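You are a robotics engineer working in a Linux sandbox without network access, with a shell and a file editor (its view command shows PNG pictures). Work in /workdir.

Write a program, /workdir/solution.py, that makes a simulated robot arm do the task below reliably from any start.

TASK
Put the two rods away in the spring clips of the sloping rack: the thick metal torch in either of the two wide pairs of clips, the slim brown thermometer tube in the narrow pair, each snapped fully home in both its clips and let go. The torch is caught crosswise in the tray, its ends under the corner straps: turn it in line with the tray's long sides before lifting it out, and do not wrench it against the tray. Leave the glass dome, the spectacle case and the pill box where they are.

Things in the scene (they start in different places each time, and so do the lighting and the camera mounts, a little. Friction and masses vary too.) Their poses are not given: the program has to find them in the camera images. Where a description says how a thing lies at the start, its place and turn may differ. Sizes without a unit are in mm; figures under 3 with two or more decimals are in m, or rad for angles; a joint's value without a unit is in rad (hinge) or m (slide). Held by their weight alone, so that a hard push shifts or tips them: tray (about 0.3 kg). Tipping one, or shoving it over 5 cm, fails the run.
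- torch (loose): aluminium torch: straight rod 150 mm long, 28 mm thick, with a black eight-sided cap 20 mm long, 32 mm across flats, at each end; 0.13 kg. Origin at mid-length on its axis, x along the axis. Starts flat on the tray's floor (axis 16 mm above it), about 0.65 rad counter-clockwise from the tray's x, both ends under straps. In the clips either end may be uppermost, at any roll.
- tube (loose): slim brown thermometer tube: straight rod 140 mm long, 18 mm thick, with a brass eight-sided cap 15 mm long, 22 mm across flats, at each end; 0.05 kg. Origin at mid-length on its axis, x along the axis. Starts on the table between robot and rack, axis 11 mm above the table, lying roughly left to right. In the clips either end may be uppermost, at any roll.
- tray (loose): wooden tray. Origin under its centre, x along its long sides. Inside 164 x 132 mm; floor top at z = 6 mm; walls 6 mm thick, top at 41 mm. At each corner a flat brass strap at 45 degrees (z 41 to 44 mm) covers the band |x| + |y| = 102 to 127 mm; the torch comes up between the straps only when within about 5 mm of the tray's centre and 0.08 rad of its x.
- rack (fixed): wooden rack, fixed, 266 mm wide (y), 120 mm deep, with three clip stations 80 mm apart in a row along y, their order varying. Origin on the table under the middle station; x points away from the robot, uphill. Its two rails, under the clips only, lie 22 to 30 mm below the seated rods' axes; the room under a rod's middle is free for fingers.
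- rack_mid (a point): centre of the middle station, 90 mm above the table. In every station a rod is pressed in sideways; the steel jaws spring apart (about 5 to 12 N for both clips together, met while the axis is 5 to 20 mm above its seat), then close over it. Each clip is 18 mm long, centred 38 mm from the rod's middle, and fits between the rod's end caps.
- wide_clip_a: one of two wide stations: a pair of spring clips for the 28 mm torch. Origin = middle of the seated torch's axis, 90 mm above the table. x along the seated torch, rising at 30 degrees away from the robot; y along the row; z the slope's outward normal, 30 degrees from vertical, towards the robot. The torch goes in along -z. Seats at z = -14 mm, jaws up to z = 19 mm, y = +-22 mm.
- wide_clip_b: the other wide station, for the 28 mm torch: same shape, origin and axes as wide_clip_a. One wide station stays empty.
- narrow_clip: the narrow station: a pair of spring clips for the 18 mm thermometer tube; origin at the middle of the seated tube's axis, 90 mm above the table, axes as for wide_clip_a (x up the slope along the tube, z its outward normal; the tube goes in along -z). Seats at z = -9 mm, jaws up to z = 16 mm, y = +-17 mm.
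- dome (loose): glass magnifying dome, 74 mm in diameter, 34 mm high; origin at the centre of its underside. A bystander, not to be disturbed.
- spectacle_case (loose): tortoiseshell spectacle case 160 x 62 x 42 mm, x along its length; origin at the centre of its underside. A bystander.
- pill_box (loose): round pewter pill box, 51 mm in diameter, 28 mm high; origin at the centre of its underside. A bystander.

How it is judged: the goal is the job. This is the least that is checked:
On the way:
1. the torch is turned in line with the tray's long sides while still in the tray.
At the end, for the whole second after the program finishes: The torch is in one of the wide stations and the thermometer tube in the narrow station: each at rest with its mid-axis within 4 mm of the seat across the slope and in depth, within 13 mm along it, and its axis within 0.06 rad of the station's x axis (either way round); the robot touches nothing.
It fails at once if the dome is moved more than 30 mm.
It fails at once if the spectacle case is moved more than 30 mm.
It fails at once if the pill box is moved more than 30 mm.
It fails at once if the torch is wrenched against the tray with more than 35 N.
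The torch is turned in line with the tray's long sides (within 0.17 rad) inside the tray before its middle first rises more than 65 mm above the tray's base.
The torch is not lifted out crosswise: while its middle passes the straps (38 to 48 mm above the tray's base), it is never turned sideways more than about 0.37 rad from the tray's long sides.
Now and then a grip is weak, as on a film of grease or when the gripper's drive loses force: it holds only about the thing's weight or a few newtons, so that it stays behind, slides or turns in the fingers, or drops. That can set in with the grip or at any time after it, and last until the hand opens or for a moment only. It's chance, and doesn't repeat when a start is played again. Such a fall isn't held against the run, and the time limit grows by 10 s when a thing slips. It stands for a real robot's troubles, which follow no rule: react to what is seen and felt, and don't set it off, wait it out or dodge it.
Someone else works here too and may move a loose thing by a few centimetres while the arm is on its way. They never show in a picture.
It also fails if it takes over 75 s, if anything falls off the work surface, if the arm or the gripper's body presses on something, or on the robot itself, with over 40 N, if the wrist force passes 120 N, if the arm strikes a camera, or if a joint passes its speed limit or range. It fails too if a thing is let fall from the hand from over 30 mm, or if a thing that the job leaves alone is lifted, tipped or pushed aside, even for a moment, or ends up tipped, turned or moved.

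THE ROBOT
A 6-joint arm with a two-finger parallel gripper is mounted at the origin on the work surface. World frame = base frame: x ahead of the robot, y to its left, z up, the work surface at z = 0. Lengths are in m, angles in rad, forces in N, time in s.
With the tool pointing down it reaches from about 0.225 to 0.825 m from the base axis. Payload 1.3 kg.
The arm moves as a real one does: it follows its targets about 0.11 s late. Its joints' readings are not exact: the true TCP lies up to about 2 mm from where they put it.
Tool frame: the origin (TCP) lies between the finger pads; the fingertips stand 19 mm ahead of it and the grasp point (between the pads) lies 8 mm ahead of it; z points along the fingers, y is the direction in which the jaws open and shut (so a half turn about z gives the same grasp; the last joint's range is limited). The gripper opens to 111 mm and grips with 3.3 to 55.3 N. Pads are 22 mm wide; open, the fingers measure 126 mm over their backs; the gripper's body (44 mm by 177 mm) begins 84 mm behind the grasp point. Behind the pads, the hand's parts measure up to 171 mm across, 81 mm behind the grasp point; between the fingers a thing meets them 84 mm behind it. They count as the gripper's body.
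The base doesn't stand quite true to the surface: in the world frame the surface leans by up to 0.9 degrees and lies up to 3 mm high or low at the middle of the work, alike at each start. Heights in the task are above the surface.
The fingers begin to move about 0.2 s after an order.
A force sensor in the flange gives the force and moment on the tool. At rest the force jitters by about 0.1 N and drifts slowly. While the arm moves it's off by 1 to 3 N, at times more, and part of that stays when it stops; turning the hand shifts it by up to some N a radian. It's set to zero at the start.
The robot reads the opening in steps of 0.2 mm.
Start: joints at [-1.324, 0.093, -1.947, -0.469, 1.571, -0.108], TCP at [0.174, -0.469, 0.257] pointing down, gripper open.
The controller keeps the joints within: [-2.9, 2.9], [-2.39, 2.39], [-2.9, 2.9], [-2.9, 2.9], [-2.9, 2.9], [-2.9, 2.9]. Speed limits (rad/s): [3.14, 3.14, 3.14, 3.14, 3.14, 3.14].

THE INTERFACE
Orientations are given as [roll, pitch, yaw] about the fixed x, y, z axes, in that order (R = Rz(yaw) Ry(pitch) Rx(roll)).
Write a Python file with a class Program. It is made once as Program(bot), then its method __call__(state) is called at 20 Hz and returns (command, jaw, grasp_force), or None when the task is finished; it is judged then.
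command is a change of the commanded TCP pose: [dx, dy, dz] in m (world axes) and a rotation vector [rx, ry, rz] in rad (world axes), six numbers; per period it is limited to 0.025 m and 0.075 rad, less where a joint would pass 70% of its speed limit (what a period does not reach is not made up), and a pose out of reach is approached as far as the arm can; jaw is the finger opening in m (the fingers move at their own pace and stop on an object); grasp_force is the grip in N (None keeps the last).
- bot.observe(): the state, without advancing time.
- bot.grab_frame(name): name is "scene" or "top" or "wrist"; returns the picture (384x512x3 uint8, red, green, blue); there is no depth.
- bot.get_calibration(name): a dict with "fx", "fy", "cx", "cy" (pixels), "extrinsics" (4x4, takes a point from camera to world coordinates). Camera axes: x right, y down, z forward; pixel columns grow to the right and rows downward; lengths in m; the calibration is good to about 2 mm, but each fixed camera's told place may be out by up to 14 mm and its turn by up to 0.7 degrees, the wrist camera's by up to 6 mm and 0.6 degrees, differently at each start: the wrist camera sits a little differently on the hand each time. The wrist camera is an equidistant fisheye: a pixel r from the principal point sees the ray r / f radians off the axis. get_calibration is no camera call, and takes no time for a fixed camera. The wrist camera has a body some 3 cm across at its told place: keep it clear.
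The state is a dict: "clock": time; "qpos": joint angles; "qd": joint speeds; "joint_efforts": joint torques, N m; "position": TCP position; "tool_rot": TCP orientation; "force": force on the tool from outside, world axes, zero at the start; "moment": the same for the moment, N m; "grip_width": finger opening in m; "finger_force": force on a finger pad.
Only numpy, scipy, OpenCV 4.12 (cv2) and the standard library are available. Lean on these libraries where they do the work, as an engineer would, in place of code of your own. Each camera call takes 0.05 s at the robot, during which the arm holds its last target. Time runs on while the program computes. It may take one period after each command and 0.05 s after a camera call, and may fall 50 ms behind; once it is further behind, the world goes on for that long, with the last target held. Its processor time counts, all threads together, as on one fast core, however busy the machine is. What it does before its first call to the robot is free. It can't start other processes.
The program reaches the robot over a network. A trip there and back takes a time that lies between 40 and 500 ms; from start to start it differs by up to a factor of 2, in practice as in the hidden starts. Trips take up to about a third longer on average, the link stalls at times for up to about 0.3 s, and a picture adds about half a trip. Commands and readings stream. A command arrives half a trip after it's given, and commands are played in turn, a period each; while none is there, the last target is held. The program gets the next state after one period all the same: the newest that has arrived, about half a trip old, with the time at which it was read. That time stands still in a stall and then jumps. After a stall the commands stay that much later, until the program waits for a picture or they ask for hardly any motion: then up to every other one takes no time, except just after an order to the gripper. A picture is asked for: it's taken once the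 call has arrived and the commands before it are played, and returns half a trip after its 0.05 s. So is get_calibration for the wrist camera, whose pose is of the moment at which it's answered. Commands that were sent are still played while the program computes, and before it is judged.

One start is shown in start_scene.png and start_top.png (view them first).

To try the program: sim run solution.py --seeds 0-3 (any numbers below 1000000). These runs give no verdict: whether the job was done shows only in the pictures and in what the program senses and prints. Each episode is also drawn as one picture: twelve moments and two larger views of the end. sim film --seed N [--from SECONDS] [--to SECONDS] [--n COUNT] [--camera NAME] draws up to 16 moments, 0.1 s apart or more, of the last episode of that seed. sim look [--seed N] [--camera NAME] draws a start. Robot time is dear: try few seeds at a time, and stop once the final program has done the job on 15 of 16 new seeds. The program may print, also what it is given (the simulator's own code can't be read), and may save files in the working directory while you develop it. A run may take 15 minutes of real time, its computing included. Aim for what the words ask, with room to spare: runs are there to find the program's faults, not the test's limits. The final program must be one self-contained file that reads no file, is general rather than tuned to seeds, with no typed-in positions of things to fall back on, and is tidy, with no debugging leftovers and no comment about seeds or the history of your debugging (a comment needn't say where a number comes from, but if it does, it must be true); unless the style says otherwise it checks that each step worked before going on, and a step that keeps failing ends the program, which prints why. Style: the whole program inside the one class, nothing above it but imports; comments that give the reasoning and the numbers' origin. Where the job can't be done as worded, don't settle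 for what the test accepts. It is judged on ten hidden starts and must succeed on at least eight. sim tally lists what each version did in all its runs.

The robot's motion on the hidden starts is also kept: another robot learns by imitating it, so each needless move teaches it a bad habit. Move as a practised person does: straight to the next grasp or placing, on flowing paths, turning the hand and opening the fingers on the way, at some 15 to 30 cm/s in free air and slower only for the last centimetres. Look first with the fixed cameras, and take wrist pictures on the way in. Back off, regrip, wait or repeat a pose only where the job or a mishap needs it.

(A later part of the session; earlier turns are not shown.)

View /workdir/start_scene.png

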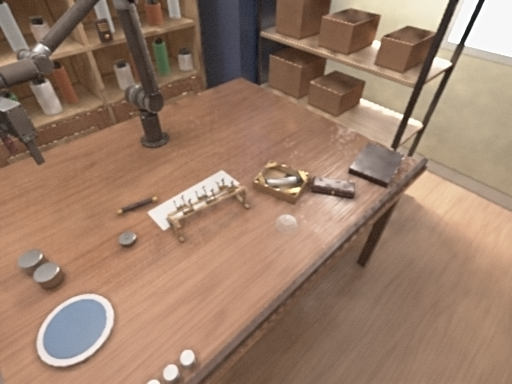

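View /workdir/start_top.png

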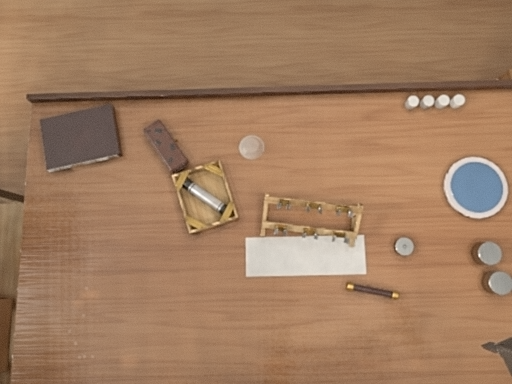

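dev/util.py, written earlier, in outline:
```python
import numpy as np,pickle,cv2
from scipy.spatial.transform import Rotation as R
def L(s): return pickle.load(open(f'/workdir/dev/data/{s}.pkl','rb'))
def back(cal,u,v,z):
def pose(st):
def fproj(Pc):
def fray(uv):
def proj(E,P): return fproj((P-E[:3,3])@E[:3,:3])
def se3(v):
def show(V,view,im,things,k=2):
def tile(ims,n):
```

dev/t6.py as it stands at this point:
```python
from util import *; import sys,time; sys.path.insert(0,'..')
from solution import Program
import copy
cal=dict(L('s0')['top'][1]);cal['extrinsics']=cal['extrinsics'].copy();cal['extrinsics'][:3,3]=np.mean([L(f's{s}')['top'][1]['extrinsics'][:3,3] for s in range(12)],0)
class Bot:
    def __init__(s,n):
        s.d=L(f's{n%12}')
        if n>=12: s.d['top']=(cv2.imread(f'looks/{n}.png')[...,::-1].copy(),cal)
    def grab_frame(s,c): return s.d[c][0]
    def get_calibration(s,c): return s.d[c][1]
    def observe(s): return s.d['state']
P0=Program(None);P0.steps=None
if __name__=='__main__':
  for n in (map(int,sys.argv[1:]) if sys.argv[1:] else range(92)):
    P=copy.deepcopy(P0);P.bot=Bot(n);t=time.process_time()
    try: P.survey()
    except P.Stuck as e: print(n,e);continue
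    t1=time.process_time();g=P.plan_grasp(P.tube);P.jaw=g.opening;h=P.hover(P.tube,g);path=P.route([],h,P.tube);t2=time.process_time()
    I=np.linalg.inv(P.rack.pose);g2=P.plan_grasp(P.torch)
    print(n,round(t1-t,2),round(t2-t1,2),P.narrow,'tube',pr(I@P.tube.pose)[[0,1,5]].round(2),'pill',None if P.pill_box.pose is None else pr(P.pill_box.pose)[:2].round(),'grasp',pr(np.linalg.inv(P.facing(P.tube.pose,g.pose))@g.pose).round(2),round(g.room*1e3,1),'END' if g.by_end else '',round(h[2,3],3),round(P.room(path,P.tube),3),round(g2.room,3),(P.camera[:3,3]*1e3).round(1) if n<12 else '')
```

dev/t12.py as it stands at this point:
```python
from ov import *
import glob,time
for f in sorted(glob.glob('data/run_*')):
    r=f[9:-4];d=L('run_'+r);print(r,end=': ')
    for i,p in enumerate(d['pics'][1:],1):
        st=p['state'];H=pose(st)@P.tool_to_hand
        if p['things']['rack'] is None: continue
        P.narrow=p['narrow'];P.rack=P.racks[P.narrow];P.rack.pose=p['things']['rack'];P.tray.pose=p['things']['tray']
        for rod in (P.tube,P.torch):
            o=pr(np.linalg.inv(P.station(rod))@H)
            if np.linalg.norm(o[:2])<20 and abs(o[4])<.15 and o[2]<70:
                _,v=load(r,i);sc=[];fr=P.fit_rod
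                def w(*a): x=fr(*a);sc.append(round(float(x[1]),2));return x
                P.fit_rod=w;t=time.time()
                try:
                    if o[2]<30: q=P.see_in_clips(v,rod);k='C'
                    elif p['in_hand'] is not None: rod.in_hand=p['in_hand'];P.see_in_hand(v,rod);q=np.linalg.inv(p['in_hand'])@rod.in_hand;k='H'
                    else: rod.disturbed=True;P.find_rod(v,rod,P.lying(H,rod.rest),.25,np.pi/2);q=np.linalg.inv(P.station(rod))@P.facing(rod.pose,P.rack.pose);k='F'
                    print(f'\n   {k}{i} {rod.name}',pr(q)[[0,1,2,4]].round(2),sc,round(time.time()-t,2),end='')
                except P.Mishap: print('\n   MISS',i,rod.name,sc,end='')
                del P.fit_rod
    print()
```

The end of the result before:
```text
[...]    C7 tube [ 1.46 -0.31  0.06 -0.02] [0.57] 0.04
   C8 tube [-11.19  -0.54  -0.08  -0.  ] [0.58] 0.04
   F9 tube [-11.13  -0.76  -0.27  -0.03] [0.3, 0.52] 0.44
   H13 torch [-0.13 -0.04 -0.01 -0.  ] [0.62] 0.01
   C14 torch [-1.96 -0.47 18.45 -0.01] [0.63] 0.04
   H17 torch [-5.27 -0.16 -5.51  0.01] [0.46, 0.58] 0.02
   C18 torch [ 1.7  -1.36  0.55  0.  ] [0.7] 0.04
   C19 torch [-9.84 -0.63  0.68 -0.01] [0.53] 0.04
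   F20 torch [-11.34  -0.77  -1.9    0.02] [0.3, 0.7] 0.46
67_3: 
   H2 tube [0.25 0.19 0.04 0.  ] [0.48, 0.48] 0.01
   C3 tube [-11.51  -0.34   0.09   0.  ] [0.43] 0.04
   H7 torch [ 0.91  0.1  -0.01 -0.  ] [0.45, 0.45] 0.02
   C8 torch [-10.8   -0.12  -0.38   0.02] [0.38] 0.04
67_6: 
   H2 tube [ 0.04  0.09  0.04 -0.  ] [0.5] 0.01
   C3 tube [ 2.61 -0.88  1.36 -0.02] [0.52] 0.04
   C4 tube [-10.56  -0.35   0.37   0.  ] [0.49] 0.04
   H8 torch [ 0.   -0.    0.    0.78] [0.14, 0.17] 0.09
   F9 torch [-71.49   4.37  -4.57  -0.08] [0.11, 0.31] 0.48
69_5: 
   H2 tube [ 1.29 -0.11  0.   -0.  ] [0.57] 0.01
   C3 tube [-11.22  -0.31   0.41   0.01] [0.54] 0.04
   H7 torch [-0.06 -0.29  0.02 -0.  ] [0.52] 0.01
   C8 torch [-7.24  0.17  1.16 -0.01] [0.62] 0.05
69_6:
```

```bash
cd /workdir/dev; python3 - <<'E'
from util import *
from t6 import P0
import glob
for f in sorted(glob.glob('data/run_*')):
    d=L(f[5:-4]);ps=[p for p in d['pics'] if p['in_hand'] is not None and p['state']['grip_width']>.025 and p['state']['position'][2]<.05]
    if not ps: continue
    p=ps[1] if len(ps)>1 else ps[0];T=p['things']['tray'];A=[];f0=p['state']['force']
    for st,g,j in d['log']:
        if 0<st['clock']-p['state']['clock']<1.6:
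            o=pr(np.linalg.inv(T)@pose(st)@P0.tool_to_hand@p['in_hand'])
            if o[2]<61: A.append(np.r_[o,st['force']-f0])
    A=np.array(A);print(f[9:-4],np.abs(A).max(0).round(2)[[0,1,4,5,6,7,8]],A[-1,:3])
E
sed -n 1,470p ../solution.py
```

```text
49_4 [5.65 2.38 0.01 0.01 1.13 0.96 8.75] [-5.357 -2.126 55.199]
52_16 [4.15 4.39 0.01 0.   0.66 1.31 7.21] [-4.081 -3.44  60.674]
54_7 [4.23 1.44 0.02 0.   1.59 0.69 3.94] [-1.602  1.436 56.463]
54_9 [2.78 2.35 0.01 0.   2.05 1.21 4.75] [ 2.665 -1.726 56.599]
55_15 [3.89 1.59 0.02 0.   1.39 0.61 5.34] [-1.53   1.195 58.433]
55_9 [2.43 4.92 0.01 0.   1.43 1.51 5.6 ] [-2.407 -4.225 57.705]
58_14 [4.55 3.27 0.01 0.   1.17 1.12 7.62] [-4.533 -2.266 56.15 ]
61_19 [4.54 3.64 0.01 0.   1.18 1.05 5.3 ] [-4.225 -2.952 57.118]
63_10 [5.43 1.85 0.01 0.   1.38 1.19 6.58] [-5.013 -1.6   55.74 ]
63_14 [6.1  1.45 0.02 0.   1.06 0.93 5.96] [-5.42   1.454 57.896]
63_24 [4.25 3.89 0.01 0.   1.53 0.51 6.86] [-3.927 -3.355 59.652]
66_12 [4.17 2.25 0.02 0.   0.76 1.01 6.16] [-3.164  0.856 59.683]
67_3 [4.1  0.58 0.02 0.   1.57 0.52 3.36] [-1.021  0.54  56.56 ]
67_6 [5.98 1.5  0.02 0.   0.94 0.56 7.27] [-5.371  0.567 57.799]
69_5 [3.53 1.71 0.01 0.   1.33 0.68 5.33] [-1.293 -0.139 59.376]
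import itertools
from types import SimpleNamespace

import cv2
import numpy as np
from scipy.spatial.transform import Rotation


class Program:
    """Puts the thermometer tube, then the torch, away in the rack's spring clips.

    Seeing: each thing is a set of coloured convex parts. Its drawing is slid over a picture to find
    it, and its outline is then fitted to the picture's edges. The top camera gives the layout; the
    wrist camera, calibrated on the fingers it sees, gives the last millimetres.

    Moving: the job is a generator that yields one target a period. Poses are 4x4 matrices. The hand's
    frame has its origin at the grasp point and z pointing back up the fingers, so a hand that holds
    a rod squarely has the rod's own frame, and a seated rod has its station's.
    """

    class Mishap(Exception):
        """A step did not work: the rod is looked for and fetched again."""

    class Stuck(Exception):
        """The job cannot go on."""

    PERIOD = 0.05
    # The stated start, which is the controller's first target; the readings sag 8 mm below it.
    START_TCP, START_YAW = (0.174, -0.469, 0.257), -1.216
    # The work surface in the base frame, the same at each start: a plane through five fingertip touches.
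    SURFACE_HEIGHT, SURFACE_LEAN = -0.002, (0.012, -0.0082, 0)

    FAST, NEAR, SLOW = 0.28, 0.14, 0.05  # m/s: in free air, close to things, for the last centimetres
    TURN_RATE = 1.2  # rad/s, under the controller's 1.5
    GRIP = 35  # N: enough to press a rod home, yet a jammed rod slides before the wrist's 120 N
    FIRM = 14  # N: more than the clips' 12 N, so a rod that bears this is on its seats
    BUMP = 25  # N: well over the force sensor's error on a moving, turning hand
    TRIES = 5

    # Colour features, as logarithms so that shade and the light's tint drop out: yellowness
    # (G*G / R*B), redness (R / B) and brightness. Each material's difference from the table top was
    # measured in wrist pictures; NOISE is the difference in each feature that counts as one unit.
    COLOURS = dict(paper=(0.06, -0.42, 0.3), wood=(0.05, -0.08, 0.12), floor=(0.05, -0.07, 0),
                   brass=(0.18, 0.02, 0.1), steel=(0.04, -0.35, 0.07), alloy=(0.05, -0.36, 0.15),
                   black=(0.055, -0.3, -0.7), brown=(-0.06, -0.25, -0.45), hand=(0, 0, -0.65))
    NOISE = np.array([0.025, 0.12, 0.25])

    # How far a fit may be expected to move a thing: along and about its own x, y and z.
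    LYING = (0.02, 0.02, 0.0012, 0.003, 0.003, 0.2)
    ANYHOW = (0.02, 0.02, 0.03, 0.001, 0.3, 0.2)
    HELD = (0.01, 0.0007, 0.0007, 0.001, 0.007, 0.007)
    SLIPPED = (0.02, 0.0005, 0.015, 0.001, 0.3, 0.005)
    CLIPPED = (0.01, 0.001, 0.003, 0.001, 0.04, 0.01)
    SEEN = 0.3  # share of an outline that must be found; fits to the wrong thing stay below it

    def __init__(self, bot):
        cv2.setNumThreads(1)
        self.bot = bot
        self.surface = self.frame((0, 0, self.SURFACE_HEIGHT), self.SURFACE_LEAN)
        self.tool_to_hand = self.frame((0, 0, 0.008), (np.pi, 0, 0))
        self.goal = self.frame(self.START_TCP, (0, 0, self.START_YAW)) @ self.frame((0, 0, -0.008))
        self.jaw, self.grip = 0.111, self.GRIP
        # Measured in wrist pictures: the radii at which the rods' edges show, and the torch's black rings.
        self.tube = self.make_rod('tube', 140, 18, 8.6, ((0, 20, 'brown'), (20, 55, 'brown')), 'brass')
        self.torch = self.make_rod('torch', 150, 28, 14.2, ((0, 20, 'alloy'), (20, 47, 'alloy'),
                                                            (47, 50, 'black'), (50, 55, 'alloy')), 'black')
        self.tray = self.make_thing('tray', self.tray_parts(), hollow=1)
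        self.pill_box = self.make_thing('pill box', [(self.prism(0, 28, 25.5)[:, ::-1], 'steel')])
        # One rack for each place the narrow station can have; the pictures vote among them.
        self.racks = {slot: self.make_thing('rack', self.rack_parts(slot)) for slot in (-1, 0, 1)}
        self.votes = dict.fromkeys(self.racks, 0.0)
        self.rack, self.narrow = self.racks[0], 0
        self.rack_from_top = None
        self.held = None
        self.steps = self.run()

    def __call__(self, state):
        self.state = state
        goal = next(self.steps, None)
        if goal is None:
            return None
        old, new = (pose @ np.linalg.inv(self.tool_to_hand) for pose in (self.goal, goal))
        self.goal = goal
        turn = Rotation.from_matrix(new[:3, :3] @ old[:3, :3].T).as_rotvec()
        return np.r_[new[:3, 3] - old[:3, 3], turn], self.jaw, self.grip

    # ---------------------------------------------------------------- the job

    def run(self):
        try:
            self.survey()
            # The tube goes first: it is nearer, and a seated torch would overhang the place where it lies.
            leave = []
            for rod in (self.tube, self.torch):
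                leave = yield from self.stow(rod, leave)
            yield from self.follow(self.path(leave or [(self.goal, self.NEAR)]))
            print('Both rods are seated in their clips.')
        except self.Stuck as why:
            print(f'Stopped: {why}.')

    def stow(self, rod, leave):
        """Fetches a rod and seats it. `leave` holds the waypoints that take the hand out of where it is,
        so that leaving flows into the next approach; the same is returned for the next rod."""
        for _ in range(self.TRIES):
            try:
                yield from self.fetch(rod, leave)
                yield from self.carry(rod)
                yield from self.line_up(rod)
                yield from self.press_home(rod)
                return [(self.goal @ self.frame((0, 0, 0.06)), self.NEAR)]
            except self.Mishap as why:
                print(f'The {rod.name} {why}.')
                yield from self.recover(rod)
                leave = []
                if self.seated(np.linalg.inv(self.station(rod)) @ self.facing(rod.pose, self.rack.pose), 0.003):
                    return leave
        raise self.Stuck(f'the {rod.name} was not seated in {self.TRIES} tries')

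    def fetch(self, rod, leave):
        """Goes to the rod, looks at it on the way in, and grips its middle."""
        for _ in range(self.TRIES):
            grasp = self.plan_grasp(rod)
            self.jaw = grasp.opening
            yield from self.follow(self.route(leave, self.hover(rod, grasp), rod))
            view = yield from self.look()
            self.see_from_hover(view, rod)
            grasp, planned = self.plan_grasp(rod), grasp
            if grasp.room < 0.002:
                raise self.Stuck(f'there is no room for the fingers anywhere on the {rod.name}')
            # A very different grasp is reached, and checked, from a hover of its own.
            if self.angle(grasp.pose, planned.pose) > 0.7:
                leave = []
                continue
            self.jaw = grasp.opening
            yield from self.follow(self.path([(grasp.pose @ self.frame((0, 0, 0.05)), self.NEAR),
                                              (grasp.pose @ self.frame((0, 0, 0.012)), self.NEAR),
                                              (grasp.pose, self.SLOW)]), feel=True)
            if not grasp.by_end:
                yield from self.close_on(rod)
                if rod is self.torch and self.in_tray(rod.pose):
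                    yield from self.turn_in_tray()
                return
            leave = yield from self.pull_clear(rod)
        raise self.Stuck(f'the {rod.name} could not be brought within reach of the fingers')

    def close_on(self, rod):
        """Closes the fingers, and checks by their opening and their force that they have the rod."""
        for _ in range(2):
            self.jaw = 0
            yield from self.wait_for(lambda: self.state['finger_force'] > self.GRIP / 2, 1.4)
            # Between the rod's thickness and that of a cap across its corners.
            if not -0.004 < self.state['grip_width'] - rod.thickness < 0.008:
                raise self.Mishap('was not between the fingers')
            if self.state['finger_force'] > self.GRIP / 2:
                break
            print(f'The grip on the {rod.name} is weak.')
            yield from self.let_go(rod)
        self.jaw = 0
        # The fingers have centred the rod and turned it square to their pads.
        x, _, z, _, pitch, _ = self.numbers(np.linalg.inv(self.goal) @ self.facing(rod.pose, self.goal))
        rod.in_hand = self.frame((x, 0, z), (0, pitch, 0))
        self.held = rod

    def let_go(self, rod, meanwhile=()):
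        self.held = None
        self.jaw = rod.thickness + 0.02
        yield from meanwhile
        yield from self.hold(8 - len(meanwhile))  # the fingers start 0.2 s after the order

    def pull_clear(self, rod):
        """Slides a rod that lies too far under the rack out by its end, and leaves it on the table."""
        yield from self.close_on(rod)
        middle = np.linalg.inv(self.rack.pose) @ self.goal @ rod.in_hand
        # 125 mm before the rack's centre line an upright hand has room at the rod's middle.
        back = max(middle[0, 3] + 0.125, 0.04)
        ends = [self.frame(self.rack.pose[:3, :3] @ (-back, side, 0)) @ self.goal
                for side in (0, 0.03, -0.03, 0.06, -0.06)]
        up = self.frame((0, 0, 0.003))
        yield from self.follow(self.clearest(
            (self.path([(up @ self.goal, self.SLOW), (up @ end, self.NEAR), (end, self.SLOW)]) for end in ends),
            rod, 0.012), feel=True)
        rod.pose = self.lying(self.goal @ rod.in_hand, rod.rest)
        yield from self.let_go(rod)
        return [(self.frame((0, 0, 0.04)) @ self.goal, self.NEAR)]

    def turn_in_tray(self):
        """Turns the gripped torch in line with the tray, at its centre, and looks that it is so."""
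        torch, tray = self.torch, self.tray
        for attempt in range(self.TRIES):
            view = yield from self.look(0 if attempt == 0 else 3)
            self.check_grip()
            if self.state['finger_force'] < self.GRIP / 2 or self.state['grip_width'] > torch.thickness + 0.0012:
                print('The torch is not held firmly and squarely: gripping it afresh.')
                yield from self.let_go(torch)
                yield from self.close_on(torch)
                continue
            pose, score = self.fit(view, tray.parts, tray.pose, self.LYING, [(torch.parts, torch.pose)])
            if score < self.SEEN:
                raise self.Mishap('lies in a tray that is not where it was seen')
            tray.pose = pose
            seen, _ = self.fit_rod(view, torch, [self.hand() @ torch.in_hand], self.HELD, [(tray.parts, pose)], (4, 2, 2))
            torch.in_hand[0, 3] = (np.linalg.inv(self.hand()) @ seen)[0, 3]
            torch.pose = self.hand() @ torch.in_hand
            x, y, _, _, _, yaw = self.numbers(np.linalg.inv(tray.pose) @ self.facing(torch.pose, tray.pose))
            if np.hypot(x, y) < 0.0035 and abs(yaw) < 0.04:  # the straps allow 5 mm and 0.08 rad
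                return
            # The caps have 3 mm of room between floor and straps: ride just off the floor.
            centred = self.facing(tray.pose, torch.pose) @ self.frame((0, 0, 0.022)) @ np.linalg.inv(torch.in_hand)
            centred[2, 3] = self.goal[2, 3] + (0.001 if attempt == 0 else 0)
            yield from self.follow(self.path([(centred, self.SLOW)], turn_rate=0.9), feel=True)
        raise self.Mishap('would not come in line with the tray')

    def carry(self, rod):
        """Lifts the rod and brings it over its station in one move."""
        # It rises straight until it is clear of the straps, or first backs out from under the clips.
        starts = [self.frame(self.rack.pose[:3, :3] @ (-back, 0, 0.1 * back)) @ self.goal
                  for back in ((0,) if self.in_tray(rod.pose) else (0, 0.02, 0.04, 0.07))]
        lifts = [[(start, self.NEAR), (self.frame((0, 0, 0.065)) @ start, self.NEAR)] for start in starts]
        leave = max(lifts, key=lambda lift: min(self.room(self.path(lift)[6:], rod), 0.01))
        yield from self.follow(self.route(leave, self.above_station(rod), rod))

    def line_up(self, rod):
        """Measures the rod in the fingers and the rack below it in one picture."""
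        for _ in range(3):
            aimed_at = self.station(rod)
            view = yield from self.look()
            self.check_grip()
            self.see_in_hand(view, rod)
            x, _, _, _, pitch, _ = self.numbers(rod.in_hand)
            # The fingers have 18 mm of room either way between the clips.
            if abs(x) + 0.02 * abs(pitch) > 0.018 or abs(pitch) > 0.4:
                raise self.Mishap('has slid too far in the fingers to go between the clips')
            if self.see_rack(view, self.scenery(self.rack)):
                if np.linalg.norm((self.station(rod) - aimed_at)[:3, 3]) < 0.04:
                    return
                # The narrow station is not where it seemed from afar.
                yield from self.follow(self.route([], self.above_station(rod), rod))
        raise self.Mishap('is over a rack that could not be made out')

    def press_home(self, rod):
        """Presses the rod along the slope's normal until its seats push back, lets go, and looks."""
        # A released rod slides down to its upper cap, 8 mm on, so it is put in a little low. An off-centre
        # grip is shared between the fingers' room and that play.
        x = rod.in_hand[0, 3]
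        station = self.station(rod) @ self.frame((np.clip(-0.002, x - 0.014, x + 0.014), 0, 0))

        def at(height):
            return station @ self.frame((0, 0, height)) @ np.linalg.inv(rod.in_hand)

        free = self.state['force']
        # The force is reported too late to stop on, but the arm is a spring of some 3 N a millimetre
        # (measured): it aims 6 mm past the seats, and further only if they have not pushed back by then.
        approach, depth = [(at(0.042), 2 * self.SLOW), (at(0.028), 2 * self.SLOW)], 0.006
        for last in (False, True):
            yield from self.follow(self.path(approach + [(at(-depth), self.SLOW)], blend=7))
            view = yield from self.look()
            self.check_grip()
            height = (np.linalg.inv(station) @ self.hand() @ rod.in_hand)[2, 3]
            firm = (self.state['force'] - free) @ station[:3, 2] > self.FIRM and height < 0.005
            if firm:
                break
            # The rod may have slid up the fingers. Left on top of the jaws it would run off down the slope,
            # so it is not let go unless it is seen to be in.
            seen = self.see_in_clips(view, rod)
            if last and self.seated(seen, 0.004):
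                break
            if last or not self.seated(seen, 0.012):
                rod.in_hand = np.linalg.inv(self.hand()) @ rod.pose
                raise self.Mishap('did not go into its clips')
            approach, depth = [], depth + 0.004 + max(seen[2, 3], 0)
        # Ease off while the fingers start to open, so that the hand does not spring forward.
        yield from self.let_go(rod, self.path([(at(0.006 - depth), self.SLOW)], blend=3))
        view = yield from self.look(0)
        if not self.seated(self.see_in_clips(view, rod), 0.009 if firm else 0.005):
            raise self.Mishap('is not home in its clips')

    def seated(self, offset, depth):
        """Whether a pose in a station's frame is home, give or take a depth. A rod on top of the jaws
        lies 20 mm high, and one with only one end in lies 0.26 rad askew."""
        x, y, z, _, pitch, yaw = np.abs(self.numbers(offset))
        return x < 0.015 and y < 0.005 and z < depth and max(pitch, yaw) < 0.12

    def put_down(self, rod):
        """Lays a badly held rod on a free place before the rack, where it can be gripped afresh."""
        x, _, z = rod.in_hand[:3, 3]
        height = max(rod.rest - z + 0.002, 0.0135)  # the rod just off the table, or else the fingertips
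        spots = [self.lying(self.rack.pose @ self.frame((-back, side, 0)), height)
                 for back in (0.17, 0.22) for side in (0, 0.08, -0.08, -0.16)]
        spots.sort(key=lambda spot: np.linalg.norm((spot - self.goal)[:3, 3]))
        spot = max(spots, key=lambda spot: min(self.room([spot], rod), 0.03))
        clear = self.above_station(rod) @ rod.in_hand
        yield from self.follow(self.route([(clear, self.NEAR)], self.frame((0, 0, 0.06)) @ spot, rod))
        self.grip = 12  # light, so that the table levels a dangling rod
        yield from self.follow(self.path([(spot, 2 * self.SLOW)]))

    def recover(self, rod):
        """After a mishap: frees the hand and looks for the rod, first from the wrist, then from the top."""
        try:
            if self.held and self.goal[2, 3] > 0.06:
                self.check_grip()
                yield from self.put_down(rod)
        except self.Mishap:
            pass  # it has fallen, so there is nothing to lay down
        self.grip = self.GRIP
        yield from self.let_go(rod)
        rod.disturbed = True
        # A low hand sees little, and its fingers may be down among other things.
        rise = 0.06 if self.goal[2, 3] < 0.07 or self.room([self.goal], rod) < 0.02 else 0
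        yield from self.follow(self.path([(self.goal @ self.frame((0, 0, rise)), self.NEAR)]))
        view = yield from self.look()
        if not self.find_rod(view, rod, self.lying(self.hand(), rod.rest), 0.25, np.pi / 2):
            # Draw the arm back towards its base, out of the top camera's way.
            heading = np.arctan2(self.goal[1, 3], self.goal[0, 3])
            aside = self.frame(turn=(0, 0, heading)) @ self.frame((0.26, 0, 0.2))
            yield from self.follow(self.route([], aside, rod))
            yield from self.hold(4)
            view = self.top_view()
            if not self.find_rod(view, rod, self.middle_of(view, rod.rest), 0.5, np.pi / 2):
                raise self.Stuck(f'the {rod.name} is nowhere to be seen')

    # ---------------------------------------------------------------- planning

    def station(self, rod):
        """The tube's station, or for the torch the wide one nearer to the tray."""
        def pose(slot):
            return self.rack.pose @ self.station_frame(slot)
        if rod is self.tube:
            return pose(self.narrow)
        return min((pose(slot) for slot in self.racks if slot != self.narrow),
                   key=lambda wide: np.linalg.norm((wide - self.tray.pose)[:3, 3]))

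    def above_station(self, rod):
        """The hand's pose with the rod 55 mm over its seat: clear of the jaws even by the top camera's guess."""
        return self.station(rod) @ self.frame((0, 0, 0.055)) @ np.linalg.inv(rod.in_hand)

    def in_tray(self, pose):
        x, y, z = (np.linalg.inv(self.tray.pose) @ pose)[:3, 3]
        return abs(x) < 0.05 and abs(y) < 0.055 and z < 0.032

    def plan_grasp(self, rod):
        """The plainest grasp that leaves the hand room. Beside the rack the hand leans away about the
        rod's axis; a rod under the rack is taken by one end, from a slant, only to be pulled clear."""
        def grasp(axis, along=0.0, lean=0.0, skew=0.0, slant=0.0, spare=0.032):
            opening = rod.thickness + spare
            pose = (axis @ self.frame((along, 0, 0), (0, 0, skew)) @ self.frame(turn=(0, -slant, 0))
                    @ self.frame(turn=(lean, 0, 0)))
            # The fingertips stand 11 mm beyond the grasp point; keep their corners 2.5 mm off the table.
            tips = self.box((-11, 11), (-opening * 500 - 7, opening * 500 + 7), (-11,))
            short = max(0.0025 - self.place(np.linalg.inv(self.surface) @ pose, tips)[:, 2].min(), 0)
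            pose = self.frame((0, 0, short)) @ pose if slant else pose @ self.frame((0, 0, short))
            way_in = [pose @ self.frame((0, 0, back)) for back in (0, 0.015, 0.03, 0.05)]
            return SimpleNamespace(pose=pose, opening=opening, by_end=abs(along) > 0.02,
                                   room=self.room(way_in, rod, opening))

        def turning(axis):
            yaw = self.numbers(axis)[5]
            return abs(yaw - self.numbers(self.goal)[5]) + 1.1 * abs(yaw - self.numbers(self.rack.pose)[5])

        ends = [rod.pose, rod.pose @ self.frame(turn=(0, 0, np.pi))]
        axis = min(ends, key=turning)
        plain = [dict(axis=axis)] + [dict(axis=axis, along=along, lean=lean, spare=0.018)
                                     for along in (0, 0.01, -0.01) for lean in (0, 0.08, -0.08, 0.16, -0.16)]
        # Fingers that close askew on the end turn the rod square to them, so the hand can face the rack more.
        slants = sorted(itertools.product((0.4, 0.6, 0.8, 1.0), (0, 0.3, -0.3, 0.6, -0.6)),
                        key=lambda pair: pair[0] + abs(pair[1]))
        by_end = [dict(axis=end, along=inset - rod.reach, slant=slant, skew=skew, spare=0.018 + 0.04 * abs(skew))
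                  for inset in (0.02, 0.01) for slant, skew in slants
                  for end in ends if abs(self.numbers(np.linalg.inv(self.rack.pose) @ end)[5]) < 1.75]
        tried = []
        for options, enough in ((plain, 0.004), (by_end, 0.002)):
            for option in options:
                tried.append(grasp(**option))
                if tried[-1].room > 0.007:
                    return tried[-1]
            best = max(tried, key=lambda candidate: candidate.room)
            if best.room > enough:
                break
        return best

    def hover(self, rod, grasp):
        """Where the picture on the way in is taken: as near as the top camera's error of 2 cm allows."""
        poses = [self.frame((0, 0, 0.075 + extra - 0.05 * grasp.pose[2, 2])) @ grasp.pose
                 @ self.frame((0, 0, 0.05 + extra)) for extra in np.arange(0, 0.05, 0.007)]
        return max(poses, key=lambda pose: min(self.room([pose], rod), 0.025))

    def route(self, leave, target, rod):
        """A path through the `leave` waypoints to a target, arched no higher than the things between ask."""
        start = self.numbers(leave[-1][0] if leave else self.goal)
        end = self.numbers(target)

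        def arched(height):
            via = [start + share * (end - start) + (0, 0, height, 0, 0, 0) for share in (0.25, 0.75)]
            # The arm sways with a period of about 0.55 s (measured). Braking in two equal steps half of that
            # apart leaves it still for the picture that follows.
            return self.path(leave + [(self.pose_of(v), self.FAST) for v in via] + [(target, self.FAST)], ease=6)

        skip = len(self.path(leave)) - 3 if leave else 0
        return self.clearest((arched(height) for height in (0, 0.025, 0.05, 0.08, 0.12)), rod, 0.02, skip)

    def clearest(self, paths, rod, enough, skip=4):
        """The first path with enough room, or with as much as its ends have; failing that the roomiest."""
        tried = []
        for path in paths:
            part = path[min(skip, len(path) - 1):]
            tried.append((self.room(part[::2], rod), path))
            if tried[-1][0] > min(enough, self.room([part[0], part[-1]], rod) - 0.002):
                return path
        return max(tried, key=lambda entry: entry[0])[1]

    def room(self, poses, rod, opening=None):
        """The least distance from the hand, and the rod if it is held, to the other things, over some poses."""
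        half = 500 * (opening or (rod.thickness if self.held else self.jaw))
        # From the hand's stated sizes, in mm: fingertips, finger roots, their carriages, body, wrist, camera.
        boxes = [((-11, -half - 9, -11), (11, half + 9, 35)), ((-11, -half - 12, 35), (11, half + 12, 76)),
                 ((-17, -half - 31, 76), (17, half + 31, 84)), ((-22, -92, 84), (22, 92, 130)),
                 ((-45, -45, 115), (45, 45, 260)), ((30, 0, 132), (93, 46, 176))]
        if self.held:
            size = np.array([rod.reach, rod.rest, rod.rest])
            boxes.append(1000 * (rod.in_hand[:3, 3] + [-size, size]))
        low, high = (np.array(boxes, np.float32) / 1000).transpose(1, 0, 2)[..., None]
        things = (self.rack, self.tray, self.pill_box, self.tube if rod is self.torch else self.torch)
        cloud = np.vstack([self.place(thing.pose, thing.cloud) for thing in things if thing.pose is not None])
        least = 0.05
        for pose in poses:
            # A slanting hand brings the forearm's end down; it is some 45 mm in radius, and longer sideways.
            forearm = self.forearm_end(pose)
            least = min(least, forearm[2] - 0.045)
            if forearm[2] < 0.12:
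                least = min(least, np.linalg.norm(cloud - forearm, axis=1).min() - 0.075)
            points = self.place(np.linalg.inv(pose), cloud).T.astype(np.float32)
            points = points[:, (np.abs(points[:2]).max(0) < 0.13) & (points[2] > -0.065)]
            beyond = np.maximum(low - points, points - high)
            distance = np.linalg.norm(np.maximum(beyond, 0), axis=1) + np.minimum(beyond.max(1), 0)
            least = distance.min(initial=least)
        return float(least)

    @staticmethod
    def forearm_end(hand):
        """Fitted to joint readings: the wrist's centre lies 213 mm behind the grasp point and 54 mm beside
        the arm's plane, and the fourth joint 158 mm from it, in that plane and square to the hand."""
        wrist = hand[:3, 3] + 0.213 * hand[:3, 2]
        heading = np.arctan2(wrist[1], wrist[0]) - np.arctan2(0.054, np.hypot(*wrist[:2]))
        link = np.cross((-np.sin(heading), np.cos(heading), 0), hand[:3, 2])
        return wrist - 0.158 * link / np.linalg.norm(link)

    # ---------------------------------------------------------------- moving

    def path(self, waypoints, blend=9, turn_rate=TURN_RATE, ease=0):
        """One pose a period from the present target through (pose, speed) waypoints. Smoothing over
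        `blend` periods rounds the corners and eases the start and the stop; the last `ease` periods
        go at half speed."""
        knots = np.array([self.numbers(self.goal)] + [self.numbers(pose) for pose, _ in waypoints])
        legs = np.diff(knots, axis=0)
        spans = np.maximum(np.linalg.norm(legs[:, :3], axis=1) / [speed for _, speed in waypoints],
                           np.linalg.norm(legs[:, 3:], axis=1) / turn_rate)
        times = np.r_[0, np.cumsum(spans + 1e-6)] / self.PERIOD
        ticks = np.arange(2 - blend, times[-1] + ease / 2 + blend)
        ticks = np.minimum(ticks, (ticks + times[-1] - ease / 2) / 2)
        window = np.hanning(blend + 2)[1:-1]
        smooth = [np.convolve(np.interp(ticks, times, column), window / window.sum(), 'valid') for column in knots.T]
        return self.pose_of(np.transpose(smooth))

    def follow(self, path, feel=False):
        """Plays a path, watching the grip and, with `feel`, for a push that should not be there."""
        free = self.state['force']
        for pose in path:
            self.check_grip()
            if feel and np.linalg.norm(self.state['force'] - free) > self.BUMP:
                self.goal = self.goal.copy()
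                yield from self.follow(self.path([(self.hand(), self.NEAR)], blend=3))
```

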